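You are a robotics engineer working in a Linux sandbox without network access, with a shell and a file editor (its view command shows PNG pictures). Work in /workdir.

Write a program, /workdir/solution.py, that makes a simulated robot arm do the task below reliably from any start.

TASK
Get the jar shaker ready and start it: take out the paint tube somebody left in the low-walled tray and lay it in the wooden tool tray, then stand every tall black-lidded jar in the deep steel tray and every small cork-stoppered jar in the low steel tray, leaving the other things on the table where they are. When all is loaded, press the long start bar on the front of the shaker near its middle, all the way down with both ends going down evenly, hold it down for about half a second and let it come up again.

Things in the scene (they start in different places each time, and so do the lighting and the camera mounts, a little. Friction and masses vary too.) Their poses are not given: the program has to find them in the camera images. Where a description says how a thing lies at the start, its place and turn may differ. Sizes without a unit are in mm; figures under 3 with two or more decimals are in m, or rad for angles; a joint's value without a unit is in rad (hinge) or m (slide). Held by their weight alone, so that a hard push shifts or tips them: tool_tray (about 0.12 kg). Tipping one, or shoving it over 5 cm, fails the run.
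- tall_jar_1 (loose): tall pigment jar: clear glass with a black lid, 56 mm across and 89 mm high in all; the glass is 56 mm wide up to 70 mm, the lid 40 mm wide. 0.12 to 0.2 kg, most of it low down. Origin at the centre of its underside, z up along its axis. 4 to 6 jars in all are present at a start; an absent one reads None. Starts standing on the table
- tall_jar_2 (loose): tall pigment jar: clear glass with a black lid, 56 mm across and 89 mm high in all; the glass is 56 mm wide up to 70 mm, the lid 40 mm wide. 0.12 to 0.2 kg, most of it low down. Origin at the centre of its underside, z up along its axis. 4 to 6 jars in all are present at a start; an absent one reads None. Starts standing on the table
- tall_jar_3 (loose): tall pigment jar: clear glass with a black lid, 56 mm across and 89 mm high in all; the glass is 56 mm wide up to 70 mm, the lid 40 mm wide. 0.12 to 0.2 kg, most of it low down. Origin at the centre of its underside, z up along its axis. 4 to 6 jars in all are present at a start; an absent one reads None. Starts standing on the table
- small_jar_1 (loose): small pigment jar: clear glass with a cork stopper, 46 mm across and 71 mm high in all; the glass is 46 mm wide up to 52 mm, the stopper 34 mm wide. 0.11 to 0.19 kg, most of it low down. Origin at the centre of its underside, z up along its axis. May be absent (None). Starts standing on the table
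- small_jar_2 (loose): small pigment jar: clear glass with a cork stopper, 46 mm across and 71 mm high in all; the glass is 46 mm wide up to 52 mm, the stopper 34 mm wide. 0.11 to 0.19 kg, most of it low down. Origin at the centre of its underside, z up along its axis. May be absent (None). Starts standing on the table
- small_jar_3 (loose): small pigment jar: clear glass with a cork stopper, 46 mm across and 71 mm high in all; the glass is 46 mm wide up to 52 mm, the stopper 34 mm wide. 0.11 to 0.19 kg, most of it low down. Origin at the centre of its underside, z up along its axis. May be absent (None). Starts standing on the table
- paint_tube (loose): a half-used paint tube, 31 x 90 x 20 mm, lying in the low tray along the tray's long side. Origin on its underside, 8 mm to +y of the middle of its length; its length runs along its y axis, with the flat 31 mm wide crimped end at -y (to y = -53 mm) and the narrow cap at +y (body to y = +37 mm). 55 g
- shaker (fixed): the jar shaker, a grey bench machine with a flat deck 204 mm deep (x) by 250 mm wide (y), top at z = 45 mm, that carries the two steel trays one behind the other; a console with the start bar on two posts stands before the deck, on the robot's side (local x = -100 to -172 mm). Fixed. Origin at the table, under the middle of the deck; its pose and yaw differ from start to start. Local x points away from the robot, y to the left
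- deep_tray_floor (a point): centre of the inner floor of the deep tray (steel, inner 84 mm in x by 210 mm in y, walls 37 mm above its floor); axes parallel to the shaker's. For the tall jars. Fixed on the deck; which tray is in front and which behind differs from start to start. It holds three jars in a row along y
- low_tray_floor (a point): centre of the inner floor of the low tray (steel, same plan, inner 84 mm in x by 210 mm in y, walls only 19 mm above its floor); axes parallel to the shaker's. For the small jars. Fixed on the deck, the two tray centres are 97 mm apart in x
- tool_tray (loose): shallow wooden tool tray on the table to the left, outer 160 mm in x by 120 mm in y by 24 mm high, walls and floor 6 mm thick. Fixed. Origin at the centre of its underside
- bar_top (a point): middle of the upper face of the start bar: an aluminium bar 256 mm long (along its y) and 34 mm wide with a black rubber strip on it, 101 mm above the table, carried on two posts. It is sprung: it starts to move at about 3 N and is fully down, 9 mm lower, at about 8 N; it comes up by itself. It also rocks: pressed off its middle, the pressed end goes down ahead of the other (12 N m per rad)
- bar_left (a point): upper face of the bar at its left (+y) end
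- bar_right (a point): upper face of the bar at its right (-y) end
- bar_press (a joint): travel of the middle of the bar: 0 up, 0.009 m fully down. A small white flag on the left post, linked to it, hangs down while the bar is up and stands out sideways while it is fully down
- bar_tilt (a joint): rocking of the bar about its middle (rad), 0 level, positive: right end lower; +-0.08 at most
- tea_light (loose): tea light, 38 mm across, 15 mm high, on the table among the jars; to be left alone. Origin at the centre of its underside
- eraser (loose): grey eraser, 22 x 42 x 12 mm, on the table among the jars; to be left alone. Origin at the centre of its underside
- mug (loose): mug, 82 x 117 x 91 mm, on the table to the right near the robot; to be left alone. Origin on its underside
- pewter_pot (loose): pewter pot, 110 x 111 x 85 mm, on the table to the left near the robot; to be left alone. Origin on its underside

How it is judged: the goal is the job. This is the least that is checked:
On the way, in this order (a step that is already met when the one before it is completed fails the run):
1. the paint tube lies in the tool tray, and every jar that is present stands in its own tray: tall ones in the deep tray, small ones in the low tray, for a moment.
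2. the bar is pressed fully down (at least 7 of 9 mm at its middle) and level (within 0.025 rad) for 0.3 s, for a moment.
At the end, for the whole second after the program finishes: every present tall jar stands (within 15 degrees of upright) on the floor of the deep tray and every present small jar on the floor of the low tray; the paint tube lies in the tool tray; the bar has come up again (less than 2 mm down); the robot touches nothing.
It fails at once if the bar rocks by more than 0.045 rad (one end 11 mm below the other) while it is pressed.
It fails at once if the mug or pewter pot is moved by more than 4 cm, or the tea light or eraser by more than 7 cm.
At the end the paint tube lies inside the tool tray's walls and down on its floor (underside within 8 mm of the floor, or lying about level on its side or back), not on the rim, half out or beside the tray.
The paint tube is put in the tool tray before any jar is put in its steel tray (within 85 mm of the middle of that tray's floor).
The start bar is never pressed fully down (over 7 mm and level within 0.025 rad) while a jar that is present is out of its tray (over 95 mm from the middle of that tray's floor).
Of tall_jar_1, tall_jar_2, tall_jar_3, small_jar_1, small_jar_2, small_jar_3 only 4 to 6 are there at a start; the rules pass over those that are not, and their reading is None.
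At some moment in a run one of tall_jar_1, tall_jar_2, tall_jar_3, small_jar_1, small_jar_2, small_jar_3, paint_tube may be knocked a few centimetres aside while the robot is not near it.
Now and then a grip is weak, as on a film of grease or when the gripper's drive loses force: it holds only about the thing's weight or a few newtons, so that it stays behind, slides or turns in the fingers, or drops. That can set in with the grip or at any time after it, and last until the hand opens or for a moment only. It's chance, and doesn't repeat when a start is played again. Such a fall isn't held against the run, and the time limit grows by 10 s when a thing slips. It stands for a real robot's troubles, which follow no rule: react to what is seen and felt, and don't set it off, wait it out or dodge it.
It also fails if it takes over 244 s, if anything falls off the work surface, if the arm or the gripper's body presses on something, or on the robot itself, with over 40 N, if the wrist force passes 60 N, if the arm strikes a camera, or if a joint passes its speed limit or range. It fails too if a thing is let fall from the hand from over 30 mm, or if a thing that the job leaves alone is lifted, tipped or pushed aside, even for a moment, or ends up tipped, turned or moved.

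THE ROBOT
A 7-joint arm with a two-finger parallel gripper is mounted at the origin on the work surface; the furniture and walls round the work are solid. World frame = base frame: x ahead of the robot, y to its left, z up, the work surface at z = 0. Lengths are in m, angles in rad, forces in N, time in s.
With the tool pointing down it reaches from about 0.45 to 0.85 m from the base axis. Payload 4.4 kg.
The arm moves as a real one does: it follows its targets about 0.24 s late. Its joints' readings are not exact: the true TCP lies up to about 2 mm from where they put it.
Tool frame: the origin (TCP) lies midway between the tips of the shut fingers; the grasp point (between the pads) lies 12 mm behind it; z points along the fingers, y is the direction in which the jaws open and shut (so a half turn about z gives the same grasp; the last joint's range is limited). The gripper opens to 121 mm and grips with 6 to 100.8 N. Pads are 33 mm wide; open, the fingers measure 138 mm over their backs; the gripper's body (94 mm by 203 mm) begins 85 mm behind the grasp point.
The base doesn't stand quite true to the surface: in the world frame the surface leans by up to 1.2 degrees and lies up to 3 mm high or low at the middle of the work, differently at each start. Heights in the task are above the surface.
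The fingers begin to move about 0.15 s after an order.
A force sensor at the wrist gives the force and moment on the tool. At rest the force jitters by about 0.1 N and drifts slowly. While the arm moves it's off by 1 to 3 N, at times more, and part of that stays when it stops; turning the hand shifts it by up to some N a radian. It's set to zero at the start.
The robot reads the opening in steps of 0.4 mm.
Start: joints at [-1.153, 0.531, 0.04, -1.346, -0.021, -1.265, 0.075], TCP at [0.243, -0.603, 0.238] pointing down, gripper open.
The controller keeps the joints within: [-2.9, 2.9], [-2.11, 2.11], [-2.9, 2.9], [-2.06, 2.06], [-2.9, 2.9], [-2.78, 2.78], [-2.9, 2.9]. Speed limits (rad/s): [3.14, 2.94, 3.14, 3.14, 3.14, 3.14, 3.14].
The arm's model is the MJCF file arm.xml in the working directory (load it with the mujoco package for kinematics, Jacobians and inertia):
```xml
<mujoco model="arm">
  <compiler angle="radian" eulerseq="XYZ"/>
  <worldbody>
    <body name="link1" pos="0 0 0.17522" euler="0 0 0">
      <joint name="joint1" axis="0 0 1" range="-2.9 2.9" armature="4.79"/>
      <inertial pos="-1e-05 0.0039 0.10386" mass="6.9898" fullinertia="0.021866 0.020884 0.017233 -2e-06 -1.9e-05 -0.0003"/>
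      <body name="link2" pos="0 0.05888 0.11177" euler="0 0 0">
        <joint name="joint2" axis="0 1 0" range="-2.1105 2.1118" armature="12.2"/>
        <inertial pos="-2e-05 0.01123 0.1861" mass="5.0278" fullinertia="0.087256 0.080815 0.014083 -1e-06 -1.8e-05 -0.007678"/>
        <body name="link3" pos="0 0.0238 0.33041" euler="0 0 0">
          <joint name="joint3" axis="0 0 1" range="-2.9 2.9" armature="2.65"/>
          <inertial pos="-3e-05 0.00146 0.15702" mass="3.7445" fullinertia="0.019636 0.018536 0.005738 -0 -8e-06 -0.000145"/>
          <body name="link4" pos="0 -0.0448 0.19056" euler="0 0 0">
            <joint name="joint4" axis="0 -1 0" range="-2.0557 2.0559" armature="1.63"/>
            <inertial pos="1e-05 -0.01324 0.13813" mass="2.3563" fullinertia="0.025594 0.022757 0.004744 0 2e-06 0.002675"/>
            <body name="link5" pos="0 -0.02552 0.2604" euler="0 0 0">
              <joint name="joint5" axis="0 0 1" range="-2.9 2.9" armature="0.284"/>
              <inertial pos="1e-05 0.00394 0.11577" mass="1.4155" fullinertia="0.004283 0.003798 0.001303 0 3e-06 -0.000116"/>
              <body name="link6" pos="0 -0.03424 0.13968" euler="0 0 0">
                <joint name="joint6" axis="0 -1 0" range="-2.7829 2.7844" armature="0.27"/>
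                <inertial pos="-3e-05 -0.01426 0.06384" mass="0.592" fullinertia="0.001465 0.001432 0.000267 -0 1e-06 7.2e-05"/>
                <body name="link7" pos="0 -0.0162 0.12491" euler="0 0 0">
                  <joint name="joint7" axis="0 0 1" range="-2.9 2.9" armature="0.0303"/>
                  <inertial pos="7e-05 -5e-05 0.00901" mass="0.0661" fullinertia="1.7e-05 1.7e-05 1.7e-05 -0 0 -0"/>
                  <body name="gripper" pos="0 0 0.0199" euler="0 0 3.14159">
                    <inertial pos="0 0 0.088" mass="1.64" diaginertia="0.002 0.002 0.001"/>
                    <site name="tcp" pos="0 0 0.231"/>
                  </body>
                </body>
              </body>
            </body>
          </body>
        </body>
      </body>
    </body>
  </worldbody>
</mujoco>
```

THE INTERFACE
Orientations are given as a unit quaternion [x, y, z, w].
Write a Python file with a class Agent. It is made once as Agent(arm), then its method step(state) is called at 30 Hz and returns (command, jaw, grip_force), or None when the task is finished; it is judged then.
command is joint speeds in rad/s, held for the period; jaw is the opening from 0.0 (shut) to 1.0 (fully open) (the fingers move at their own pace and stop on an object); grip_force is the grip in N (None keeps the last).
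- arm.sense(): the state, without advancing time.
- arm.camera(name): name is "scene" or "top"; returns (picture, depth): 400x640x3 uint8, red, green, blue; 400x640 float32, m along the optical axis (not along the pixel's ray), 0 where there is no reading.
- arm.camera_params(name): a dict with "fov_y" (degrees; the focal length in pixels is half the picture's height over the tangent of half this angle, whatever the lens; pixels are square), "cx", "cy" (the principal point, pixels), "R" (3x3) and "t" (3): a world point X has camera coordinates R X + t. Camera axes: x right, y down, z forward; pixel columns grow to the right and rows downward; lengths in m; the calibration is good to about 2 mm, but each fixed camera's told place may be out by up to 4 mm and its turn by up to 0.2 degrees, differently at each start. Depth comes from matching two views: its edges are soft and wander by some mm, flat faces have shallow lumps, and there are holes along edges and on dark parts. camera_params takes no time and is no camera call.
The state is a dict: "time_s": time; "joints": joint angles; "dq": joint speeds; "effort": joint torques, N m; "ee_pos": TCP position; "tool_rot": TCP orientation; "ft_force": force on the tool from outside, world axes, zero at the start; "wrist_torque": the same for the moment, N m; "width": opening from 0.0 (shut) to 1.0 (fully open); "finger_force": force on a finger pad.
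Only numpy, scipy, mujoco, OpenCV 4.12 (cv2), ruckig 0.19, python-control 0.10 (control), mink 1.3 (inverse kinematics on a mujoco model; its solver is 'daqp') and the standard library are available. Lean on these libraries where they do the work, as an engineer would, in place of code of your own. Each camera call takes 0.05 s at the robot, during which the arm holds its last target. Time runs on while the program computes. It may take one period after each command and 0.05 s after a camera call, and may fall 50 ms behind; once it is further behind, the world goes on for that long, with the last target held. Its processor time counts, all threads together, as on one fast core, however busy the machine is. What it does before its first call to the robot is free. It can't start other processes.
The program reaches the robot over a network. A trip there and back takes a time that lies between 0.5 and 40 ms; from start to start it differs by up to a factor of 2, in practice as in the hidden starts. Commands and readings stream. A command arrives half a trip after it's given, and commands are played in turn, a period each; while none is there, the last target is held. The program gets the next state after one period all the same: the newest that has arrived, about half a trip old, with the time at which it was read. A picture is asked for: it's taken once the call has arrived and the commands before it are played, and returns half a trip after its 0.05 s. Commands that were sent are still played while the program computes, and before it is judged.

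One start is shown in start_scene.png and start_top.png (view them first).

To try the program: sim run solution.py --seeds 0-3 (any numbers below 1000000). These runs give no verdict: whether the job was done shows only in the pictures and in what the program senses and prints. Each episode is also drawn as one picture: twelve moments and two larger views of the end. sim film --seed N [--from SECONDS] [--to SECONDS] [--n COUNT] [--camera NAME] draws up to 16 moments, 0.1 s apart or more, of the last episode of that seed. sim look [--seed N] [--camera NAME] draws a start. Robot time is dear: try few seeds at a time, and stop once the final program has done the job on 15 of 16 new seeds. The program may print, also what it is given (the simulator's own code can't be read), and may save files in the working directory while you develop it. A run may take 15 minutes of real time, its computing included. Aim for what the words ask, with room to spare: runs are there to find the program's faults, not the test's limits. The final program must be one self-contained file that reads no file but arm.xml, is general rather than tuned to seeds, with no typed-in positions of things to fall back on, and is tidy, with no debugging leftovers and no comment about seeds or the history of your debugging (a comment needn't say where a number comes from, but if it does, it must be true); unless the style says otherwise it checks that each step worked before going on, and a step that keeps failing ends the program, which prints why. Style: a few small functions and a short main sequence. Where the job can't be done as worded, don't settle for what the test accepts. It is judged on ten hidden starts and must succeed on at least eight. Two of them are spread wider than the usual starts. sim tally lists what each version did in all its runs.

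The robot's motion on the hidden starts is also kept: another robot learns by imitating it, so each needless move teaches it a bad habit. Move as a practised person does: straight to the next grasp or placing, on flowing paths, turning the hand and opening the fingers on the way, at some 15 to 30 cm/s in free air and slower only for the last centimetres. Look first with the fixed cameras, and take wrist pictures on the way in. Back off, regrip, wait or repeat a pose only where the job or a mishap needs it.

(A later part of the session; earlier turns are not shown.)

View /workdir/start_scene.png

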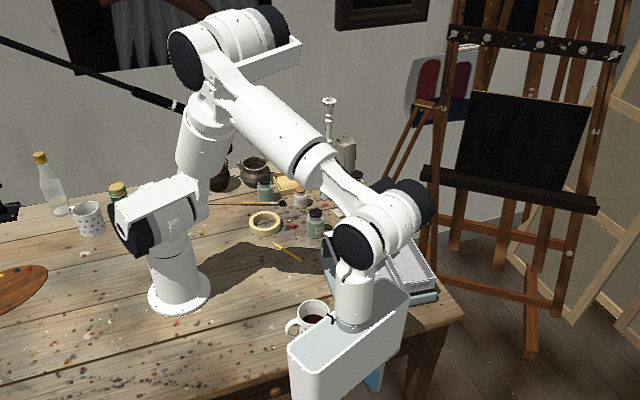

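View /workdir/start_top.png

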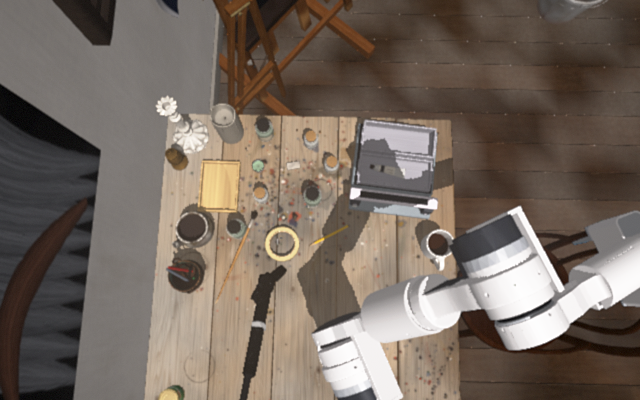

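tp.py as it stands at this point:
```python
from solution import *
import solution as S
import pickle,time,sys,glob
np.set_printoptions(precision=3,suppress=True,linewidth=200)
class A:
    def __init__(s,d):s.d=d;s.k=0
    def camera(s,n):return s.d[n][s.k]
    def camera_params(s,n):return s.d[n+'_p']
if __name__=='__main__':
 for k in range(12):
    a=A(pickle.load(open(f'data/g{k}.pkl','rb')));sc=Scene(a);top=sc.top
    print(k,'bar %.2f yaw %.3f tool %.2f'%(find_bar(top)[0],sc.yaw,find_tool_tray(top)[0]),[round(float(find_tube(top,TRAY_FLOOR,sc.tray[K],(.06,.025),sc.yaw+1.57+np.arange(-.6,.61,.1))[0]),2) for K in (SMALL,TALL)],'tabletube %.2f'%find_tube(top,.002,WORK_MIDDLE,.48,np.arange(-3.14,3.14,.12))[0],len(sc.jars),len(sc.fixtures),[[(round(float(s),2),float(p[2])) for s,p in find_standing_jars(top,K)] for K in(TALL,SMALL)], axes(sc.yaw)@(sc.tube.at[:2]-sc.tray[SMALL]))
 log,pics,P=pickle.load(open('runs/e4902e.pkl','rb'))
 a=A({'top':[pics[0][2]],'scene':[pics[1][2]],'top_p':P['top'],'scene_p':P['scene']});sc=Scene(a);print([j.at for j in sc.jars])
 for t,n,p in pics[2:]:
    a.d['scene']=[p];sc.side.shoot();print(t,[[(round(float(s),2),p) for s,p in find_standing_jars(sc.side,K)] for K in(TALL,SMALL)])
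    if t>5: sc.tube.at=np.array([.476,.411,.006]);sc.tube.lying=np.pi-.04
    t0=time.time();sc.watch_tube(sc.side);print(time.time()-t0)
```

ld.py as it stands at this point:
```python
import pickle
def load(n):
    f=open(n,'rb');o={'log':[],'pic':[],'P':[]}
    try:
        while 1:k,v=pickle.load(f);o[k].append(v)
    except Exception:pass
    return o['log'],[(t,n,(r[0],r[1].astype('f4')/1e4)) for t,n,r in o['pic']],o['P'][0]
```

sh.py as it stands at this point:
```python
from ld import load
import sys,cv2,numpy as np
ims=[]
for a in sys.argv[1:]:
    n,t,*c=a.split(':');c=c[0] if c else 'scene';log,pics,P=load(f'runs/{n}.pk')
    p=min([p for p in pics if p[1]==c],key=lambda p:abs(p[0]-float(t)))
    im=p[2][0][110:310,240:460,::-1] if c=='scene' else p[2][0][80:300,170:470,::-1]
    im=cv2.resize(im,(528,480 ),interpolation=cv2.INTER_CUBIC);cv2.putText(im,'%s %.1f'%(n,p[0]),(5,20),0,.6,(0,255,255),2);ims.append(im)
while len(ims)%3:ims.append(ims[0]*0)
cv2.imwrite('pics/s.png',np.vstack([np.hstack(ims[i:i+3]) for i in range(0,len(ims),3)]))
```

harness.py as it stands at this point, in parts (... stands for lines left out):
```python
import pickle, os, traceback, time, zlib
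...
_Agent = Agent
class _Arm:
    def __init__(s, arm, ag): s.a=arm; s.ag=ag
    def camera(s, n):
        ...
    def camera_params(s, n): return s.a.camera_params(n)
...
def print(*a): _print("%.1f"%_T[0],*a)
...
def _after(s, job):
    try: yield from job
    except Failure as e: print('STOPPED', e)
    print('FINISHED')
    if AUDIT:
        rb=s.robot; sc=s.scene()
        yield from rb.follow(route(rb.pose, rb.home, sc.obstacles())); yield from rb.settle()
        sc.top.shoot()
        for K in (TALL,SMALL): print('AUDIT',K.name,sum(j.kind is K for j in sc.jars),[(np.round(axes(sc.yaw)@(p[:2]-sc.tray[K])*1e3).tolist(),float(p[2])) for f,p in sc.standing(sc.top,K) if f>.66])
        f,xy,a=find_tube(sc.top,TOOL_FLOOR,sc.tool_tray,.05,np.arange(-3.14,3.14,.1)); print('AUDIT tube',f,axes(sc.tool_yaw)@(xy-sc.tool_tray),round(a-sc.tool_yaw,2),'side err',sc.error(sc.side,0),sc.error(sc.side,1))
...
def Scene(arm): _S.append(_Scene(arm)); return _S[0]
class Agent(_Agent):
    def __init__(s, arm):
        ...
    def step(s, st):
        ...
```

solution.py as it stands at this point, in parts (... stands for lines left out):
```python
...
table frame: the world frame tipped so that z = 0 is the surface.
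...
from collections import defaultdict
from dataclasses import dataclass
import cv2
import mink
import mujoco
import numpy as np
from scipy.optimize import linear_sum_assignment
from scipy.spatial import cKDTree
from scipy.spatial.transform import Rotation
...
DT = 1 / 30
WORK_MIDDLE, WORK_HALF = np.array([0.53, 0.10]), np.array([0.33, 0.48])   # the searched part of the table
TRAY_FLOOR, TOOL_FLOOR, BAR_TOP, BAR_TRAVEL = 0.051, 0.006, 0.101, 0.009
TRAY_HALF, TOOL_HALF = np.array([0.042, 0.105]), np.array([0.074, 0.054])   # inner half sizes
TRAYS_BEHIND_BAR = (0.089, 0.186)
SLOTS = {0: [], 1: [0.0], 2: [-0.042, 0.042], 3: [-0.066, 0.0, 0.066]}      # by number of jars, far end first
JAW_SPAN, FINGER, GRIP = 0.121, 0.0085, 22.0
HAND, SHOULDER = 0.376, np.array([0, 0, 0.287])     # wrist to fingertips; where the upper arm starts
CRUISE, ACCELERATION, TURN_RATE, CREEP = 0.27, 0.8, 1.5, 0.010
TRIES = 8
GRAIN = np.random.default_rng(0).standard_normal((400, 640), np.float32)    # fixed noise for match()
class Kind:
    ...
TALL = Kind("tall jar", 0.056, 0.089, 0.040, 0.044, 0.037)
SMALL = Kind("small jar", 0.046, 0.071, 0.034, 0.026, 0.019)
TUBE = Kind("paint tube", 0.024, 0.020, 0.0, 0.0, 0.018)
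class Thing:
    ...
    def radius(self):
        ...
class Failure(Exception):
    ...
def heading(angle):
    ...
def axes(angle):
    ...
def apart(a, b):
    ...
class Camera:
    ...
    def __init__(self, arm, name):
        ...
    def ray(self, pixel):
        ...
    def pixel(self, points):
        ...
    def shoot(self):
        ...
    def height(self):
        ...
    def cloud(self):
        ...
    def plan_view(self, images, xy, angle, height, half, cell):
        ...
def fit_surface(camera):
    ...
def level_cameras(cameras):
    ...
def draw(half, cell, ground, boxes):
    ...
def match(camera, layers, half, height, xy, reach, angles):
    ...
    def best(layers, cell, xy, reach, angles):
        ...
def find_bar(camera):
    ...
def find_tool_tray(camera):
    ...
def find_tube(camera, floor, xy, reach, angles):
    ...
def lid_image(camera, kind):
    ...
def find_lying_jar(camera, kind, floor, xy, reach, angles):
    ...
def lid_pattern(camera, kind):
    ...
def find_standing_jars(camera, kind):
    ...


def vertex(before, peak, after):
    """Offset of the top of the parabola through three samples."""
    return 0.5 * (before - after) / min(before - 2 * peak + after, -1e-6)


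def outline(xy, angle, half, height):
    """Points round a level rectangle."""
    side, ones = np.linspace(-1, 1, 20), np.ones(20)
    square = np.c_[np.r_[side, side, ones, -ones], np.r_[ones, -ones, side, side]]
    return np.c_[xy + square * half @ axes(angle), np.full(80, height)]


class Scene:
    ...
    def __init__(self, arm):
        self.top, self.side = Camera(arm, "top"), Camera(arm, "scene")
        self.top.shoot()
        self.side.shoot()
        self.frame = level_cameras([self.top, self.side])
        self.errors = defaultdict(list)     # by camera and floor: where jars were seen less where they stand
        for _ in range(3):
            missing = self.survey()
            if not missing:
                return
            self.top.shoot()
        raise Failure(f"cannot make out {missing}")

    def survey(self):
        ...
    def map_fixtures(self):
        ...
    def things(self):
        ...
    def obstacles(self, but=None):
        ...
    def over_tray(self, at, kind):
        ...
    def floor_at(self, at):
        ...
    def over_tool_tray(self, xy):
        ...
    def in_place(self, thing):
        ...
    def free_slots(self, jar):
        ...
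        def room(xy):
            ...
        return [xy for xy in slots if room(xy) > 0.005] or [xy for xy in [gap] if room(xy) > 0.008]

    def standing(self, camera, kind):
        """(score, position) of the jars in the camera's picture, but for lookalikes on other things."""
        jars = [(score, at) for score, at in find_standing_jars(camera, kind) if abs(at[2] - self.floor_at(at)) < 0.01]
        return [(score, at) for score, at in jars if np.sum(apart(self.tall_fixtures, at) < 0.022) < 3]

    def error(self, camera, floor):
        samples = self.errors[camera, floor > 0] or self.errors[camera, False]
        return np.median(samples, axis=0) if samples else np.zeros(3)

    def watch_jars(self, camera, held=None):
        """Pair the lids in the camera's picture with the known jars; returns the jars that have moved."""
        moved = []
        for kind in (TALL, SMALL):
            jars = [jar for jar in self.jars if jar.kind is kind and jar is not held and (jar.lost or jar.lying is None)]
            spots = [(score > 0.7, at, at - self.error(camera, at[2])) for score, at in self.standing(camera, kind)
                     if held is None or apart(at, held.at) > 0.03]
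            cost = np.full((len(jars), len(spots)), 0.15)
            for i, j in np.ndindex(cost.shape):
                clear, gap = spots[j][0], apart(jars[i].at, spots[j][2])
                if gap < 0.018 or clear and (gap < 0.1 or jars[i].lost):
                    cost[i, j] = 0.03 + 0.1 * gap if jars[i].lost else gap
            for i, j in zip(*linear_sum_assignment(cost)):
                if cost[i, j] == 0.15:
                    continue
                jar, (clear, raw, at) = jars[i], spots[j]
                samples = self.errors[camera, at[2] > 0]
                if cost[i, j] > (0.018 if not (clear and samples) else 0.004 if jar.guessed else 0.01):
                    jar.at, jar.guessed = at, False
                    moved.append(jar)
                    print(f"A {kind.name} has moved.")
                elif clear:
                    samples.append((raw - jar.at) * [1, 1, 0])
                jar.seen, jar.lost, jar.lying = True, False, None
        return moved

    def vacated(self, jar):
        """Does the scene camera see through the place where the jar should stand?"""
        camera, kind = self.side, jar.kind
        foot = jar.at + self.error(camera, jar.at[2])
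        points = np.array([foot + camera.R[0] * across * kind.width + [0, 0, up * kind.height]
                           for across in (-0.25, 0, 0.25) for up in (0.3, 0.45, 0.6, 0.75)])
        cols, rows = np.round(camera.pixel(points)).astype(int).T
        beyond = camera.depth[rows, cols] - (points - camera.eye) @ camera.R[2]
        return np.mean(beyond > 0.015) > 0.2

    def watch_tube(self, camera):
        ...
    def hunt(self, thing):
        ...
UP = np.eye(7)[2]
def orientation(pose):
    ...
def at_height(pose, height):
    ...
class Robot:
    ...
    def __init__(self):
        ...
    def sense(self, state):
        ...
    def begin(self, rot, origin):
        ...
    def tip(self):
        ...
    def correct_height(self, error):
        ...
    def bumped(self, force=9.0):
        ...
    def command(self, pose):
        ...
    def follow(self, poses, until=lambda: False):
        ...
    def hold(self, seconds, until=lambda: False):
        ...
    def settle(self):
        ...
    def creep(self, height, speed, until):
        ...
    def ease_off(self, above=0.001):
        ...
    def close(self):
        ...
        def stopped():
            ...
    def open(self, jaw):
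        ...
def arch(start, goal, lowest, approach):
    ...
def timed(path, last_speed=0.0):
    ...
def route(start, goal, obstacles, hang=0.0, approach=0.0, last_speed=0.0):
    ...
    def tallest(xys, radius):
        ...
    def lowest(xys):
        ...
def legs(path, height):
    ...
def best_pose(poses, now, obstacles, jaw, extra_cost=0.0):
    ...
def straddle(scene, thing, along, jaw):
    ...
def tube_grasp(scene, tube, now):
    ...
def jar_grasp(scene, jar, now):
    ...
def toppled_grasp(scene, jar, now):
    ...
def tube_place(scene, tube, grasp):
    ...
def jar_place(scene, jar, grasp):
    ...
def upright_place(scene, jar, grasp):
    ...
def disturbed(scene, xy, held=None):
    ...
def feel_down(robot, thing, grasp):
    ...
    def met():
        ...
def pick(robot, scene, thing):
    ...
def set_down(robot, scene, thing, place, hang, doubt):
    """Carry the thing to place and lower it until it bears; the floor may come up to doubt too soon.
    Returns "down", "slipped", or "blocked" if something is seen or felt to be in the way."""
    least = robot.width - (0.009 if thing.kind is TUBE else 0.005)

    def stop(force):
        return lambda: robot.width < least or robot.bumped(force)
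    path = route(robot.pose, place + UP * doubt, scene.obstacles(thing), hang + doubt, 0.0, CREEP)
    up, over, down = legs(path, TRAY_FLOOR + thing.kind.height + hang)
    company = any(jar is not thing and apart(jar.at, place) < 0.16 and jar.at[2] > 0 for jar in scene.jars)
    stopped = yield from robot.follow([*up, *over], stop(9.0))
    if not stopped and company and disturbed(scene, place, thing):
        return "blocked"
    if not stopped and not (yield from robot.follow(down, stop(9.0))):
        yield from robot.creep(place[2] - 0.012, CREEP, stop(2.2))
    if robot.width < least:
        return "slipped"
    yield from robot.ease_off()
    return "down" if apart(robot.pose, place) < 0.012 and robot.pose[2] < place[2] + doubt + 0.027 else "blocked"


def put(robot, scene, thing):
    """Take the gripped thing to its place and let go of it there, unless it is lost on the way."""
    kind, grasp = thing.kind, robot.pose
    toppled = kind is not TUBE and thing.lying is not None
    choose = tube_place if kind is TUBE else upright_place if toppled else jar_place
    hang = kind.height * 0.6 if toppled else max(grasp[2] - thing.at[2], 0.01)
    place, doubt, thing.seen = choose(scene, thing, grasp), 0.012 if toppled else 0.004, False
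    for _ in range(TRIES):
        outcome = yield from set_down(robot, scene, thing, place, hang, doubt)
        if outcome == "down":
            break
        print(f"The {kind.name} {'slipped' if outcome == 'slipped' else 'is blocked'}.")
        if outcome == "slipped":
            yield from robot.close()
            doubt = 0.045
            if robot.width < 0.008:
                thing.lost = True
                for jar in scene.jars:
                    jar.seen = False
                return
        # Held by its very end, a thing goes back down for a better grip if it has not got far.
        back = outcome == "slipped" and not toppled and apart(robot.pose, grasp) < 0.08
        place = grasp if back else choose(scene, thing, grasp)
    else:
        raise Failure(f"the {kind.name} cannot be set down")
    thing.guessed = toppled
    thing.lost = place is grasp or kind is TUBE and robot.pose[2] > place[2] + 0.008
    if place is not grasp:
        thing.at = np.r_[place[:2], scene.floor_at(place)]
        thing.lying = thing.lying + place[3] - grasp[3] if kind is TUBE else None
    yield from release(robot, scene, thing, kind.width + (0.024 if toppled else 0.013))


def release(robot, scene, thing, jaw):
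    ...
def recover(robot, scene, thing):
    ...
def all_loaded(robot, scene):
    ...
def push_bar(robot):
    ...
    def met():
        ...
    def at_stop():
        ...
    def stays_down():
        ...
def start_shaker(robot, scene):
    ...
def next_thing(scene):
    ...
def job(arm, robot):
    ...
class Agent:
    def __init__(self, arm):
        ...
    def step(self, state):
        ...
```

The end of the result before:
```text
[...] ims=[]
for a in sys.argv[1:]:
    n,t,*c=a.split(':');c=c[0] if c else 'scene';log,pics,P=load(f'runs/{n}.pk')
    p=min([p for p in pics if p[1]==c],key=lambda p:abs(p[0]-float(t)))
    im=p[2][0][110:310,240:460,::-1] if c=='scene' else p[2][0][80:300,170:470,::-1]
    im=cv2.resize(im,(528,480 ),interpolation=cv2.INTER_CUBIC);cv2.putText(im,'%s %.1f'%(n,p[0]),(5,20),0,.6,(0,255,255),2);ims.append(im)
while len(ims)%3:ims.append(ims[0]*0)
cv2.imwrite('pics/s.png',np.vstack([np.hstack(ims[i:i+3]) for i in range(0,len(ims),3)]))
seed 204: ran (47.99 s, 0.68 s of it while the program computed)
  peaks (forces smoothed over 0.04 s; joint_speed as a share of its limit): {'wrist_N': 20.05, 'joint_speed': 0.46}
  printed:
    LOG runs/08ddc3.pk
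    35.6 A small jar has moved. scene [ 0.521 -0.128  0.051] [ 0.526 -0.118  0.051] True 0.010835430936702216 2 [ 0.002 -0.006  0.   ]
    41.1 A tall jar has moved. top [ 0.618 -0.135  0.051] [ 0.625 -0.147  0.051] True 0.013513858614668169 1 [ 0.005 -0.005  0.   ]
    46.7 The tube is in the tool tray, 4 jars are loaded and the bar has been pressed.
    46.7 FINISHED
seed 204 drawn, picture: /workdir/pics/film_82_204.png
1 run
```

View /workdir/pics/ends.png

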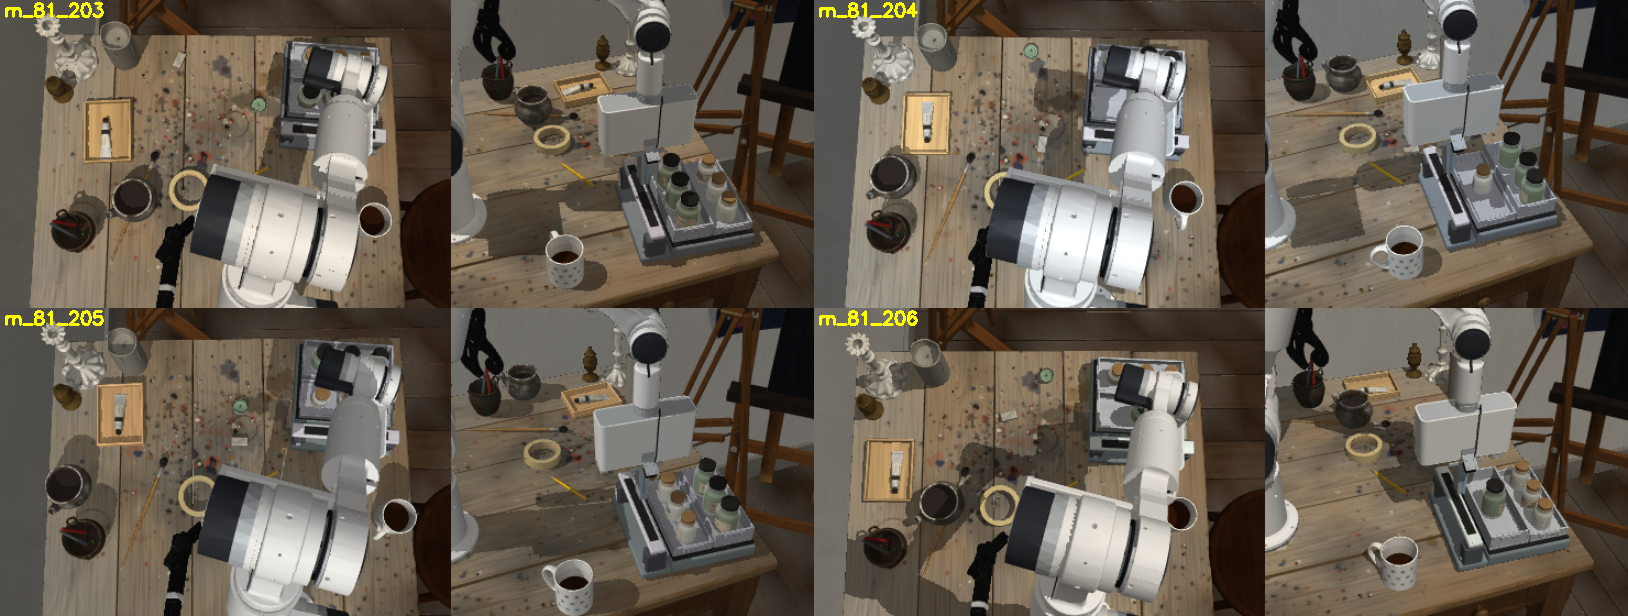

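```bash
cd /workdir && cat > an.py <<'E'
from tp import *
from ld import load
log,pics,P=load(sys.argv[1])
a=A({'top':[pics[0][2]],'scene':[pics[1][2]],'top_p':P['top'],'scene_p':P['scene']});sc=Scene(a)
print([(j.kind.name[0],j.at) for j in sc.jars], sc.tray, sc.yaw)
for t,n,p in pics[2:]:
    a.d[n]=[p];c=sc.top if n=='top' else sc.side;c.shoot()
    l=min(log,key=lambda l:abs(l['time_s']-t))
    print('%.1f'%t,n,l['pose'][:6],'w %.1f'%(l['width']*121));print('     ',[[(round(float(s),2),p[:2]) for s,p in sc.standing(c,K)] for K in(TALL,SMALL)])
E
python an.py runs/08ddc3.pk | sed 's/array//g'
```

```text
[('t', ([0.605, 0.169, 0.   ])), ('t', ([0.634, 0.073, 0.   ])), ('t', ([0.556, 0.273, 0.   ])), ('s', ([0.439, 0.183, 0.   ]))] {Kind(name='small jar', width=0.046, height=0.071, lid=0.034, grip=0.026, wall=0.019): ([ 0.521, -0.128]), Kind(name='tall jar', width=0.056, height=0.089, lid=0.04, grip=0.044, wall=0.037): ([ 0.618, -0.135])} -0.08000000000000052
10.6 scene [ 0.48   0.408  0.008 -0.     0.     0.   ] w 24.1
      [[(0.93, ([0.632, 0.078])), (0.91, ([0.605, 0.176])), (0.84, ([0.556, 0.279]))], [(0.89, ([0.438, 0.191]))]]
13.2 scene [0.634 0.072 0.122 1.35  0.    0.   ] w 84.1
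      [[(0.94, ([0.604, 0.175])), (0.92, ([0.632, 0.078])), (0.89, ([0.556, 0.278]))], [(0.89, ([0.438, 0.191]))]]
18.1 top [ 0.613 -0.202  0.096  1.491  0.     0.   ] w 54.5
      [[(0.97, ([0.605, 0.169])), (0.94, ([0.556, 0.273]))], [(0.94, ([0.439, 0.183]))]]
20.5 scene [0.605 0.169 0.121 1.5   0.    0.   ] w 84.1
      [[(0.89, ([0.556, 0.278])), (0.68, ([ 0.615, -0.204]))], [(0.9, ([0.438, 0.191]))]]
24.1 scene [ 0.618 -0.135  0.181  1.491  0.     0.   ] w 54.5
      [[(0.9, ([0.556, 0.278])), (0.69, ([ 0.615, -0.204]))], [(0.89, ([0.438, 0.191]))]]
25.8 top [ 0.619 -0.136  0.096  1.491  0.     0.   ] w 54.5
      [[(0.94, ([0.556, 0.273])), (0.52, ([ 0.615, -0.222]))], [(0.96, ([0.439, 0.183]))]]
28.1 scene [0.439 0.183 0.103 1.5   0.1   0.   ] w 74.1
      [[(0.7, ([ 0.615, -0.207])), (0.68, ([ 0.629, -0.146]))], [(0.87, ([0.438, 0.19 ]))]]
31.5 scene [ 0.522 -0.124  0.147  1.491  0.1    0.   ] w 44.5
      [[(0.71, ([ 0.615, -0.207])), (0.67, ([ 0.63 , -0.147]))], []]
33.1 top [ 0.522 -0.128  0.078  1.491  0.1    0.   ] w 44.5
      [[(0.96, ([ 0.618, -0.206])), (0.94, ([0.556, 0.273]))], []]
35.6 scene [0.556 0.273 0.122 1.5   0.    0.   ] w 84.1
      [[(0.91, ([0.556, 0.278])), (0.71, ([ 0.615, -0.207])), (0.69, ([ 0.63 , -0.145]))], [(0.88, ([ 0.528, -0.123])), (0.51, ([0.552, 0.534]))]]
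39.4 scene [ 0.623 -0.07   0.182  1.491  0.     0.   ] w 54.9
      [[(0.71, ([ 0.615, -0.207])), (0.67, ([ 0.63 , -0.147]))], [(0.89, ([ 0.528, -0.123]))]]
41.1 top [ 0.624 -0.07   0.095  1.491  0.     0.   ] w 54.9
      [[(0.96, ([ 0.618, -0.206])), (0.8, ([ 0.63 , -0.152]))], [(0.96, ([ 0.528, -0.13 ]))]]
42.0 scene [ 0.588 -0.08   0.188  1.491  0.     0.008] w 68.9
      [[(0.82, ([ 0.629, -0.068])), (0.7, ([ 0.615, -0.207])), (0.68, ([ 0.63 , -0.146]))], [(0.89, ([ 0.528, -0.123]))]]
```

```bash
cd /workdir && ls -la runs | head -30; cat > an2.py <<'E'
from tp import *
from ld import load
for f in sorted(glob.glob('runs/*.pk')):
    log,pics,P=load(f)
    a=A({'top':[pics[0][2]],'scene':[pics[1][2]],'top_p':P['top'],'scene_p':P['scene']});sc=Scene(a)
    print(f,[j.kind.name[0] for j in sc.jars])
    for t,n,p in pics[2:]:
        a.d[n]=[p];c=sc.top if n=='top' else sc.side;c.shoot()
        o=[]
        for K in(TALL,SMALL):
            for s,p in sc.standing(c,K):
                if p[2]>0:
                    d=axes(sc.yaw)@(p[:2]-sc.tray[K])*1e3
                    o.append('%s %.2f(%d,%d)'%(K.name[0],s,*d))
        if o: print('  %.1f'%t,n,*o)
E
python an2.py
```

```text
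total 245572
drwxr-xr-x 2 agent agent     4096 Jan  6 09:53 .
drwxr-xr-x 9 agent agent     4096 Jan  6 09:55 ..
-rw-r--r-- 1 agent agent 20580810 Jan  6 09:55 08ddc3.pk
-rw-r--r-- 1 agent agent 13545069 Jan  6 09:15 4384e3.pk
-rw-r--r-- 1 agent agent 30141719 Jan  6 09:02 8cf32b.pk
-rw-r--r-- 1 agent agent 25976811 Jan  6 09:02 979776.pk
-rw-r--r-- 1 agent agent 26529097 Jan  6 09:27 bd3a90.pk
-rw-r--r-- 1 agent agent 29101339 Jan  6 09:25 ca096f.pk
-rw-r--r-- 1 agent agent 17156975 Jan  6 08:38 e4902e.pkl
-rw-r--r-- 1 agent agent 26056086 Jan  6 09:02 ee71c1.pk
-rw-r--r-- 1 agent agent 30319323 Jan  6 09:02 f97090.pk
-rw-r--r-- 1 agent agent 32018088 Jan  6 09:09 ff4b4e.pk
runs/08ddc3.pk ['t', 't', 't', 's']
  20.5 scene t 0.68(2,-68)
  24.1 scene t 0.69(2,-68)
  25.8 top t 0.52(3,-86)
  28.1 scene t 0.70(2,-71) t 0.68(12,-9)
  31.5 scene t 0.71(2,-71) t 0.67(13,-10)
  33.1 top t 0.96(5,-70)
  35.6 scene t 0.71(2,-71) t 0.69(12,-9) s 0.88(6,4)
  39.4 scene t 0.71(2,-71) t 0.67(13,-10) s 0.89(6,4)
  41.1 top t 0.96(5,-70) t 0.80(13,-15) s 0.96(6,-1)
  42.0 scene t 0.82(5,67) t 0.70(2,-71) t 0.68(12,-10) s 0.89(6,4)
runs/4384e3.pk ['t', 't', 's', 's', 's']
runs/8cf32b.pk ['t', 't', 't', 's', 's', 's']
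  20.9 scene s 0.71(2,-67)
  24.4 scene s 0.72(2,-66)
  28.5 scene t 0.60(0,-72) s 0.71(2,-67)
  32.1 scene t 0.62(0,-72) s 0.73(2,-66)
  36.0 scene t 0.65(0,-4) t 0.61(0,-72) s 0.69(2,-67)
  39.4 scene t 0.66(0,-4) t 0.62(0,-72) s 0.69(2,-67)
  40.8 top t 0.81(0,-66) s 0.96(-1,-69)
  43.1 scene t 0.71(1,62) t 0.65(0,-4) t 0.62(0,-72) s 0.69(2,-67)
  47.2 scene t 0.68(1,62) t 0.68(0,-4) t 0.60(0,-72) s 0.79(3,-66)
  48.8 top t 0.84(0,-66)
  51.5 scene t 0.71(0,62) t 0.66(0,-4) t 0.61(0,-72) s 0.80(2,0) s 0.54(30,-78)
  55.5 scene t 0.67(2,63) t 0.67(0,-4) t 0.61(0,-72) s 0.87(3,0) s 0.66(13,-76)
  57.0 top t 0.86(2,-71) s 0.77(11,-83)
  58.0 scene t 0.68(0,-4) t 0.67(2,63) t 0.60(0,-72) s 0.91(2,68) s 0.85(3,1) s 0.61(12,-76)
  66.7 top t 0.85(0,0) t 0.85(0,65) t 0.80(0,-66) s 0.95(-1,-2) s 0.95(-1,64) s 0.93(10,-81)
runs/979776.pk ['t', 't', 's', 's', 's']
  19.5 scene s 0.76(3,-69)
  22.8 scene s 0.77(2,-67)
  26.9 scene t 0.61(0,-46) s 0.75(2,-69)
  30.6 scene t 0.63(0,-46) s 0.75(2,-66)
  34.2 scene t 0.61(-1,-45) s 0.84(-20,-17) s 0.75(3,-69)
  38.5 scene t 0.70(10,60) t 0.62(0,-46) s 0.83(-20,-16) s 0.77(2,-67)
  39.3 top t 0.89(3,-43) s 0.96(4,-73) s 0.68(-16,-27)
  41.7 scene t 0.74(0,38) t 0.62(0,-46) s 0.84(-20,-17) s 0.75(2,-69)
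  45.3 scene t 0.72(0,38) t 0.62(0,-46) s 0.83(-20,-16) s 0.75(2,-69)
  46.8 top t 0.89(4,-42) s 0.97(-18,-22) s 0.96(4,-73)
  47.7 scene t 0.71(0,41) t 0.62(0,-46) s 0.86(0,65) s 0.81(-20,-16) s 0.75(3,-69)
  55.9 top t 0.88(4,-42) t 0.86(4,40) s 0.97(-18,-22) s 0.96(3,64) s 0.96(4,-73)
runs/bd3a90.pk ['t', 't', 's', 's']
  32.9 scene t 0.64(1,-50)
  37.5 scene t 0.64(1,-50) s 0.92(-7,63)
  39.4 scene t 0.64(1,-51) s 0.88(-8,63)
  43.4 scene t 0.59(1,-50) s 0.87(-10,64)
  44.9 top s 0.93(-10,60)
  58.0 top s 0.96(0,-44)
  61.4 scene t 0.64(1,-50) s 0.88(-8,63) s 0.88(3,-43)
  64.7 scene t 0.64(1,-50) s 0.88(3,-43) s 0.88(-8,63)
  66.5 top t 0.91(1,-43) s 0.96(0,-44)
  67.4 scene t 0.81(2,41) t 0.65(1,-51) s 0.88(3,-42) s 0.87(-8,63)
  75.7 top t 0.90(1,43) t 0.89(1,-44) s 0.96(0,-44) s 0.95(-11,61)
runs/ca096f.pk ['t', 't', 's', 's']
  20.3 scene s 0.83(-3,-38)
  23.5 scene s 0.89(-2,-41)
  25.1 scene s 0.84(-3,-39)
  28.9 top s 0.96(-4,-40)
  42.9 top s 0.94(-4,-40)
  46.1 scene s 0.83(-3,-39)
  49.2 scene s 0.84(-3,-39)
  50.9 top s 0.65(-3,-44)
  53.2 scene s 0.85(-3,31) s 0.83(-3,-39)
  57.1 scene s 0.87(-3,31) s 0.84(-3,-43)
  61.6 scene t 0.70(-6,-49) s 0.85(-3,31) s 0.84(-3,-39)
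  66.1 scene t 0.70(-5,-47) t 0.66(2,55) s 0.86(-3,31) s 0.84(-3,-44)
  67.0 top t 0.85(-4,-46) s 0.62(-2,-44)
  67.9 scene t 0.74(-4,38) t 0.73(-6,-46) s 0.87(-3,31) s 0.81(-2,-43)
  76.1 top t 0.94(-4,42) t 0.93(-5,-42) s 0.97(-4,31) s 0.96(-4,-40)
runs/ee71c1.pk ['t', 't', 't', 's', 's']
  20.2 scene t 0.68(3,-68)
  23.9 scene t 0.73(6,-64)
  25.6 top t 0.81(-3,2)
  28.2 scene t 0.70(4,0) t 0.68(3,-68)
  31.8 scene t 0.77(4,0) t 0.69(4,-62)
  36.0 scene t 0.70(4,0) t 0.69(3,-68) s 0.80(6,-42)
  39.5 scene t 0.69(6,2) t 0.69(3,-68) s 0.80(6,-42)
  41.2 top t 0.89(0,-67) s 0.97(0,-46)
  43.7 scene t 0.80(5,66) t 0.70(4,-1) t 0.69(3,-68) s 0.79(6,-42)
  48.4 scene t 0.78(5,66) t 0.69(4,-1) t 0.69(3,-68) s 0.80(6,-42)
  50.1 top t 0.91(0,0) t 0.89(0,-67) s 0.97(0,-46)
  51.0 scene t 0.85(5,67) t 0.69(3,-68) t 0.69(4,-1) s 0.89(7,44) s 0.79(5,-42)
  58.4 top t 0.90(0,64) t 0.89(0,-67) t 0.88(0,0) s 0.98(0,40) s 0.97(0,-46)
runs/f97090.pk ['t', 't', 't', 's', 's', 's']
  21.5 scene t 0.58(3,-73)
  25.1 scene t 0.60(3,-73)
  29.4 scene t 0.68(1,-2) t 0.59(3,-73)
  33.4 scene t 0.69(1,-2) t 0.58(3,-73)
  35.1 top t 0.89(4,-72)
  37.6 scene t 0.73(3,65) t 0.68(1,-2) t 0.59(3,-73)
  41.9 scene t 0.78(4,67) t 0.70(4,0) t 0.57(5,-61)
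  46.7 scene t 0.73(3,65) t 0.67(1,-2) t 0.59(2,-73) s 0.76(2,-65)
  51.0 scene t 0.78(4,67) t 0.70(4,3) t 0.61(2,-74) s 0.77(3,-64)
  52.7 top t 0.89(4,-72) t 0.50(18,71)
  56.4 scene t 0.74(3,65) t 0.68(1,-2) t 0.59(3,-73) s 0.83(4,1) s 0.76(2,-65)
  61.5 scene t 0.78(4,67) t 0.70(1,-2) t 0.59(3,-73) s 0.83(4,1) s 0.77(3,-64)
  63.1 top t 0.88(4,-72) s 0.96(3,-71)
  64.1 scene t 0.79(4,67) t 0.66(1,-2) t 0.60(2,-73) s 0.86(4,66) s 0.84(4,1) s 0.77(3,-64)
  72.5 top t 0.91(3,64) t 0.90(3,-1) t 0.87(4,-72) s 0.97(3,60) s 0.97(3,-71) s 0.96(4,-3)
runs/ff4b4e.pk ['t', 't', 't', 's']
  30.0 scene t 0.62(-1,-67)
  34.3 scene t 0.63(-1,-68)
  37.8 top t 0.90(5,-68)
  49.9 top t 0.91(5,-69)
  52.9 scene t 0.64(-1,-67)
  56.7 scene t 0.63(-1,-67)
  61.9 scene t 0.67(0,-2) t 0.65(-1,-67)
  66.9 scene t 0.66(0,-2) t 0.63(-1,-67)
  68.5 top t 0.91(5,-68)
  72.0 scene t 0.66(0,-2) t 0.63(-1,-67) s 0.76(4,17)
  76.8 scene t 0.67(0,-2) t 0.63(0,-68) s 0.78(5,17)
  78.5 top t 0.90(5,-68) s 0.83(5,7)
  79.4 scene t 0.77(3,64) t 0.67(0,-2) t 0.63(0,-67) s 0.78(5,18)
  87.7 top t 0.90(5,-68) t 0.89(5,-3) t 0.89(6,57) s 0.98(7,9)
```

```bash
cd /workdir && cp solution.py /tmp/sol_b.py && python - <<'E'
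s=open('solution.py').read()
def rep(a,b):
    global s
    assert s.count(a)==1,a
    s=s.replace(a,b)
rep("""            spots = [(score > 0.7, at, at - self.error(camera, at[2])) for score, at in self.standing(camera, kind)
                     if held is None or apart(at, held.at) > 0.03]
            cost = np.full((len(jars), len(spots)), 0.15)
            for i, j in np.ndindex(cost.shape):
                clear, gap = spots[j][0], apart(jars[i].at, spots[j][2])
                if gap < 0.018 or clear and (gap < 0.1 or jars[i].lost):
                    cost[i, j] = 0.03 + 0.1 * gap if jars[i].lost else gap
            for i, j in zip(*linear_sum_assignment(cost)):
                if cost[i, j] == 0.15:
                    continue
                jar, (clear, raw, at) = jars[i], spots[j]
                samples = self.errors[camera, at[2] > 0]
""","""            spots = [(score, at, at - self.error(camera, at[2])) for score, at in self.standing(camera, kind)
                     if held is None or apart(at, held.at) > 0.03]
            cost = np.reshape([mismatch(jar, score, at) for jar in jars for score, _, at in spots], (len(jars), len(spots)))
            for i, j in zip(*linear_sum_assignment(cost)):
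                if cost[i, j] == NO_MATCH:
                    continue
                jar, (score, raw, at) = jars[i], spots[j]
                clear, samples = score > CLEAR_LID, self.errors[camera, at[2] > 0]
""")
rep('''def outline(xy,''','''def mismatch(jar, score, at):
    """The cost of taking a lid for this jar's. In the trays lids show faintly, but have few lookalikes."""
    gap, in_tray = apart(jar.at, at), at[2] > 0
    if jar.lost:
        return 0.03 + 0.1 * gap if score > CLEAR_LID or gap < 0.018 and not in_tray else NO_MATCH
    return gap if gap < 0.018 or gap < 0.1 and score > (FAINT_LID if in_tray else CLEAR_LID) else NO_MATCH


def outline(xy,''')
rep("TRIES = 8\n","CLEAR_LID, FAINT_LID, NO_MATCH = 0.7, 0.56, 0.15    # two scores of a lid; the cost of an unpaired jar\nTRIES = 8\n")
rep('''Returns "down", "slipped", or "blocked" if something is seen or felt to be in the way."""''','''Returns "down", "slipped", "changed" if a jar is seen to have moved there, or "blocked" if something is felt."""''')
rep('''thing):
        return "blocked"''','''thing):
        return "changed"''')
rep('''        print(f"The {kind.name} {'slipped' if outcome == 'slipped' else 'is blocked'}.")
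        if outcome == "slipped":
            yield''','''        if outcome == "blocked":
            print(f"The {kind.name} is blocked.")
            for jar in scene.jars:
                jar.lost |= jar is not thing and jar.kind is kind and apart(jar.at, place) < 0.1
        if outcome == "slipped":
            print(f"The {kind.name} slipped.")
            yield''')
rep('''        # Held by its very end, a thing goes back down for a better grip if it has not got far.
        back = outcome == "slipped" and not toppled and apart(robot.pose, grasp) < 0.08
        place = grasp if back else choose(scene, thing, grasp)
''','''        # It goes back for a better grip if it has not got far, or until the jars in its way are found again.
        back = outcome == "slipped" and apart(robot.pose, grasp) < 0.08 or any(jar.lost for jar in scene.jars)
        place = grasp if back and not toppled else choose(scene, thing, grasp)
''')
open('solution.py','w').write(s)
E
python -m pyflakes solution.py
cat solution.py harness.py > i3.py; cat >> i3.py <<'E'

_jp=jar_place; _n=[0]; _off=[None]
def jar_place(scene, jar, grasp):
    p=_jp(scene,jar,grasp)
    if jar.kind is TALL and sum(scene.in_place(j) for j in scene.jars if j.kind is TALL)==1 and not _n[0]:
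        _n[0]=1; _off[0]=(jar,p[:2].copy()); p=p.copy(); p[:2]+=0.017*heading(scene.yaw+np.pi/2); print('INJECT offset')
    return p
_rel=release
def release(robot, scene, thing, jaw):
    if _off[0]: thing.at[:2]=_off[0][1]; _off[0]=None
    yield from _rel(robot,scene,thing,jaw)
_pk=pick
def pick(robot,scene,thing):
    print('pick',thing.kind.name,thing.at); return (yield from _pk(robot,scene,thing))
E
sim run i3.py --seeds 202
```

```text
seed 202: ran (67.13 s, 0.72 s of it while the program computed)
  peaks (forces smoothed over 0.04 s; joint_speed as a share of its limit): {'wrist_N': 24.83, 'joint_speed': 0.42}
  printed:
    LOG runs/d98a9a.pk
    0.0 pick paint tube [ 0.614 -0.15   0.051]
    11.3 pick tall jar [0.478 0.133 0.   ]
    18.6 pick tall jar [0.643 0.107 0.   ]
    22.3 INJECT offset
    25.8 pick small jar [0.679 0.177 0.   ]
    31.5 A tall jar has moved.
    31.5 A tall jar has moved.
    33.5 pick small jar [0.55  0.228 0.   ]
    35.8 A small jar has moved.
    41.0 A small jar has moved.
    41.3 pick tall jar [ 0.522 -0.139  0.051]
    42.4 A small jar has moved.
    42.4 pick tall jar [ 0.522 -0.139  0.051]
    42.6 A small jar has moved.
    42.6 pick tall jar [ 0.522 -0.139  0.051]
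    47.2 A small jar has moved.
    47.4 pick tall jar [0.596 0.339 0.   ]
    50.4 A small jar has moved.
    62.1 The tube is in the tool tray, 5 jars are loaded and the bar has been pressed.
    62.1 FINISHED
    65.8 AUDIT tall jar 3 [([7.0, -75.0], 0.051), ([5.0, -2.0], 0.051), ([4.0, 62.0], 0.051)]
    65.8 AUDIT small jar 2 [([6.0, 40.0], 0.051), ([6.0, -44.0], 0.051)]
    65.8 AUDIT tube 0.78223705 [ 0.004 -0.005] -3.12 side err [-0.008 -0.003  0.   ] [-0.01  -0.006  0.   ]
seed 202 drawn, picture: /workdir/pics/film_83_202.png
1 run
```

```bash
cd /workdir && python an.py runs/d98a9a.pk | sed 's/array//g'; python sh.py d98a9a:35.8 d98a9a:42.4 d98a9a:50.4
```

View /workdir/pics/s.png

```text
[('t', ([0.607, 0.287, 0.   ])), ('t', ([0.643, 0.107, 0.   ])), ('t', ([0.478, 0.133, 0.   ])), ('s', ([0.55 , 0.228, 0.   ])), ('s', ([0.679, 0.177, 0.   ]))] {Kind(name='small jar', width=0.046, height=0.071, lid=0.034, grip=0.026, wall=0.019): ([ 0.612, -0.153]), Kind(name='tall jar', width=0.056, height=0.089, lid=0.04, grip=0.044, wall=0.037): ([ 0.515, -0.158])} 0.04999999999999938
11.0 scene [0.41  0.401 0.009 0.07  0.    0.   ] w 24.5
      [[(0.92, ([0.47 , 0.129])), (0.91, ([0.634, 0.103])), (0.86, ([0.598, 0.284]))], [(0.87, ([0.671, 0.176])), (0.85, ([0.541, 0.226]))]]
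13.0 scene [0.478 0.133 0.121 0.15  0.    0.   ] w 84.1
      [[(0.94, ([0.471, 0.13 ])), (0.91, ([0.634, 0.103])), (0.51, ([0.262, 0.329]))], [(0.87, ([0.671, 0.176])), (0.6, ([0.546, 0.222]))]]
18.4 top [ 0.519 -0.224  0.095  1.621  0.     0.   ] w 53.4
      [[(0.94, ([0.607, 0.287])), (0.92, ([0.642, 0.107])), (0.61, ([ 0.469, -0.175]))], [(0.94, ([0.55 , 0.228])), (0.83, ([0.68 , 0.178]))]]
20.7 scene [0.643 0.107 0.12  1.65  0.    0.   ] w 84.1
      [[(0.94, ([0.634, 0.104])), (0.88, ([0.598, 0.283])), (0.61, ([ 0.514, -0.239]))], [(0.88, ([0.67 , 0.176])), (0.78, ([0.54 , 0.225]))]]
24.7 scene [ 0.515 -0.141  0.099  1.621  0.     0.   ] w 54.5
      [[(0.85, ([0.598, 0.284])), (0.69, ([ 0.521, -0.128])), (0.61, ([ 0.515, -0.239]))], [(0.84, ([0.54 , 0.226]))]]
25.5 top [ 0.515 -0.141  0.096  1.621  0.     0.   ] w 54.5
      [[(0.95, ([0.607, 0.287])), (0.78, ([ 0.527, -0.237]))], [(0.94, ([0.55 , 0.228])), (0.85, ([0.68 , 0.178]))]]
27.9 scene [0.679 0.177 0.103 1.65  0.    0.   ] w 74.1
      [[(0.9, ([0.599, 0.284])), (0.7, ([ 0.51 , -0.147])), (0.6, ([ 0.514, -0.239]))], [(0.83, ([0.669, 0.173])), (0.8, ([0.541, 0.225]))]]
31.5 scene [ 0.615 -0.193  0.148  1.621  0.     0.   ] w 44.8
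      [[(0.82, ([0.587, 0.336])), (0.67, ([ 0.514, -0.142])), (0.61, ([ 0.514, -0.239])), (0.5, ([0.262, 0.329]))], [(0.84, ([0.541, 0.225]))]]
31.6 scene [ 0.615 -0.193  0.147  1.621  0.     0.   ] w 44.8
      [[(0.82, ([0.587, 0.335])), (0.74, ([ 0.513, -0.142])), (0.62, ([ 0.514, -0.239]))], [(0.84, ([0.541, 0.225]))]]
33.2 top [ 0.615 -0.196  0.078  1.621  0.     0.   ] w 44.8
      [[(0.82, ([0.596, 0.344]))], [(0.94, ([0.55 , 0.228]))]]
35.8 scene [0.55  0.228 0.102 1.65  0.    0.   ] w 74.1
      [[(0.7, ([ 0.51 , -0.148])), (0.66, ([0.588, 0.335])), (0.61, ([ 0.514, -0.239]))], [(0.85, ([0.54 , 0.224])), (0.83, ([ 0.613, -0.197]))]]
39.4 scene [ 0.61  -0.111  0.147  1.621  0.     0.   ] w 44.8
      [[(0.82, ([0.587, 0.336])), (0.7, ([ 0.51 , -0.148])), (0.6, ([ 0.514, -0.239]))], [(0.84, ([ 0.613, -0.196]))]]
41.0 top [ 0.611 -0.112  0.077  1.621  0.     0.   ] w 44.8
      [[(0.93, ([ 0.526, -0.232])), (0.82, ([0.596, 0.344]))], [(0.78, ([ 0.62 , -0.201]))]]
42.4 scene [ 0.522 -0.139  0.178  1.65   0.     0.   ] w 83.4
      [[(0.83, ([0.587, 0.336])), (0.61, ([ 0.514, -0.139])), (0.6, ([ 0.514, -0.239]))], [(0.83, ([ 0.613, -0.196])), (0.8, ([ 0.608, -0.116]))]]
42.6 scene [ 0.522 -0.139  0.177  1.65   0.     0.   ] w 84.1
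      [[(0.82, ([0.588, 0.335])), (0.72, ([ 0.513, -0.144])), (0.6, ([ 0.515, -0.239])), (0.51, ([0.262, 0.329]))], [(0.83, ([ 0.613, -0.197])), (0.79, ([ 0.61 , -0.114]))]]
42.9 scene [ 0.522 -0.139  0.172  1.65   0.     0.   ] w 84.1
      [[(0.83, ([0.588, 0.336])), (0.75, ([ 0.512, -0.141])), (0.61, ([ 0.515, -0.239]))], [(0.84, ([ 0.61 , -0.114])), (0.84, ([ 0.613, -0.197]))]]
45.6 scene [ 0.515 -0.158  0.182  1.621  0.     0.   ] w 54.5
      [[(0.84, ([0.588, 0.335])), (0.6, ([ 0.515, -0.239])), (0.51, ([0.262, 0.329]))], [(0.84, ([ 0.613, -0.197])), (0.84, ([ 0.61 , -0.113]))]]
47.2 top [ 0.516 -0.159  0.096  1.621  0.     0.   ] w 54.5
      [[(0.82, ([0.596, 0.344]))], [(0.67, ([ 0.611, -0.111]))]]
50.4 scene [ 0.596  0.339  0.122  0.75  -0.3    0.   ] w 84.1
      [[(0.68, ([ 0.511, -0.166])), (0.61, ([ 0.515, -0.239]))], [(0.85, ([ 0.609, -0.113])), (0.84, ([ 0.613, -0.196]))]]
55.1 scene [ 0.512 -0.092  0.181  1.621 -0.3    0.   ] w 54.5
      [[(0.68, ([ 0.511, -0.166])), (0.6, ([ 0.515, -0.239]))], [(0.85, ([ 0.609, -0.113])), (0.84, ([ 0.613, -0.196]))]]
56.6 top [ 0.513 -0.093  0.096  1.621 -0.3    0.   ] w 54.5
      [[(0.97, ([ 0.516, -0.097]))], [(0.65, ([ 0.618, -0.107]))]]
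57.6 scene [ 0.488 -0.114  0.194  1.621 -0.209  0.012] w 68.9
      [[(0.8, ([ 0.509, -0.096])), (0.7, ([ 0.51 , -0.163])), (0.61, ([ 0.515, -0.239]))], [(0.85, ([ 0.61 , -0.113])), (0.83, ([ 0.613, -0.197]))]]
65.8 top [ 0.243 -0.601  0.243 -1.187 -0.005  0.001] w 0.4
      [[(0.92, ([ 0.526, -0.232])), (0.91, ([ 0.521, -0.16 ])), (0.9, ([ 0.516, -0.096]))], [(0.96, ([ 0.616, -0.113])), (0.95, ([ 0.62 , -0.197]))]]
```

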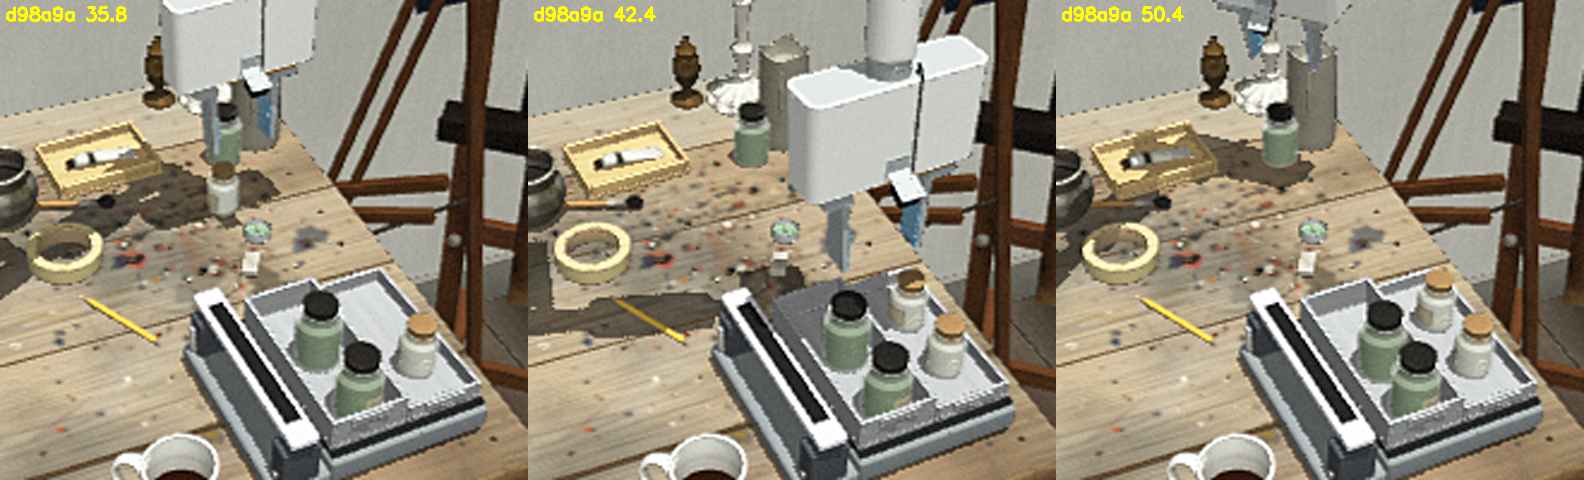

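```bash
cd /workdir && python - <<'E'
s=open('solution.py').read()
def rep(a,b):
    global s
    assert s.count(a)==1,a
    s=s.replace(a,b)
rep("""    def error(self, camera, floor):
        samples = self.errors[camera, floor > 0] or self.errors[camera, False]
""","""    def samples(self, camera, kind, floor):
        \"\"\"Where the camera has shown jars less where they stood: on the table, or in each tray.\"\"\"
        return self.errors[camera, kind if floor > 0 else None]

    def error(self, camera, kind, floor):
        samples = self.samples(camera, kind, floor) or self.samples(camera, kind, 0.0)
""")
rep("defaultdict(list)     # by camera and floor: where jars were seen less where they stand","defaultdict(list)")
rep("self.error(camera, at[2])","self.error(camera, kind, at[2])")
rep("self.errors[camera, at[2] > 0]","self.samples(camera, kind, at[2])")
rep("self.error(camera, jar.at[2])","self.error(camera, kind, jar.at[2])")
rep("""            cost = np.reshape([mismatch(jar, score, at) for jar in jars for score, _, at in spots], (len(jars), len(spots)))
""","""            cost = np.array([[mismatch(jar, score, at) for score, _, at in spots] for jar in jars], ndmin=2)
""")
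open('solution.py','w').write(s)
E
python -c "
import numpy as np
from scipy.optimize import linear_sum_assignment as l
print(l(np.array([],ndmin=2)),l(np.array([[],[]],ndmin=2)))"
sed -i "s/sc.error(sc.side,0),sc.error(sc.side,1)/sc.error(sc.side,TALL,0),sc.error(sc.side,TALL,1)/" harness.py
sed -n '/^_jp=/,$p' i3.py > inj3.txt; cat solution.py harness.py inj3.txt > i3.py; cat >> i3.py <<'E'
_mm=mismatch; _hid=[]
def mismatch(jar,score,at):
    if jar.kind is TALL and at[2]>0 and not jar.lost and not _hid: return NO_MATCH
    if jar.lost: _hid.append(1)
    return _mm(jar,score,at)
E
awk 'length>122' solution.py; sim run i3.py --seeds 202
```

```text
(array([], dtype=int64), array([], dtype=int64)) (array([], dtype=int64), array([], dtype=int64))
seed 202: ran (71.29 s, 0.67 s of it while the program computed)
  peaks (forces smoothed over 0.04 s; joint_speed as a share of its limit): {'wrist_N': 24.88, 'joint_speed': 0.47}
  printed:
    LOG runs/d98a9a.pk
    0.0 pick paint tube [ 0.614 -0.15   0.051]
    10.8 pick tall jar [0.478 0.133 0.   ]
    18.1 pick tall jar [0.643 0.107 0.   ]
    21.8 INJECT offset
    25.2 pick small jar [0.68  0.178 0.   ]
    30.9 A tall jar has moved.
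    32.8 pick small jar [0.55  0.228 0.   ]
    40.5 pick tall jar [0.596 0.339 0.   ]
    48.5 The tall jar is blocked.
    52.4 A tall jar has moved.
    53.9 A tall jar has moved.
    53.9 pick tall jar [0.594 0.331 0.   ]
    66.3 The tube is in the tool tray, 5 jars are loaded and the bar has been pressed.
    66.3 FINISHED
    69.9 AUDIT tall jar 3 [([7.0, -75.0], 0.051), ([4.0, 60.0], 0.051), ([9.0, -19.0], 0.051)]
    69.9 AUDIT small jar 2 [([6.0, 40.0], 0.051), ([6.0, -44.0], 0.051)]
    69.9 AUDIT tube 0.77159494 [-0.002 -0.019] -3.15 side err [-0.009 -0.003  0.   ] [-0.002 -0.007  0.   ]
seed 202 drawn, picture: /workdir/pics/film_84_202.png
1 run
```

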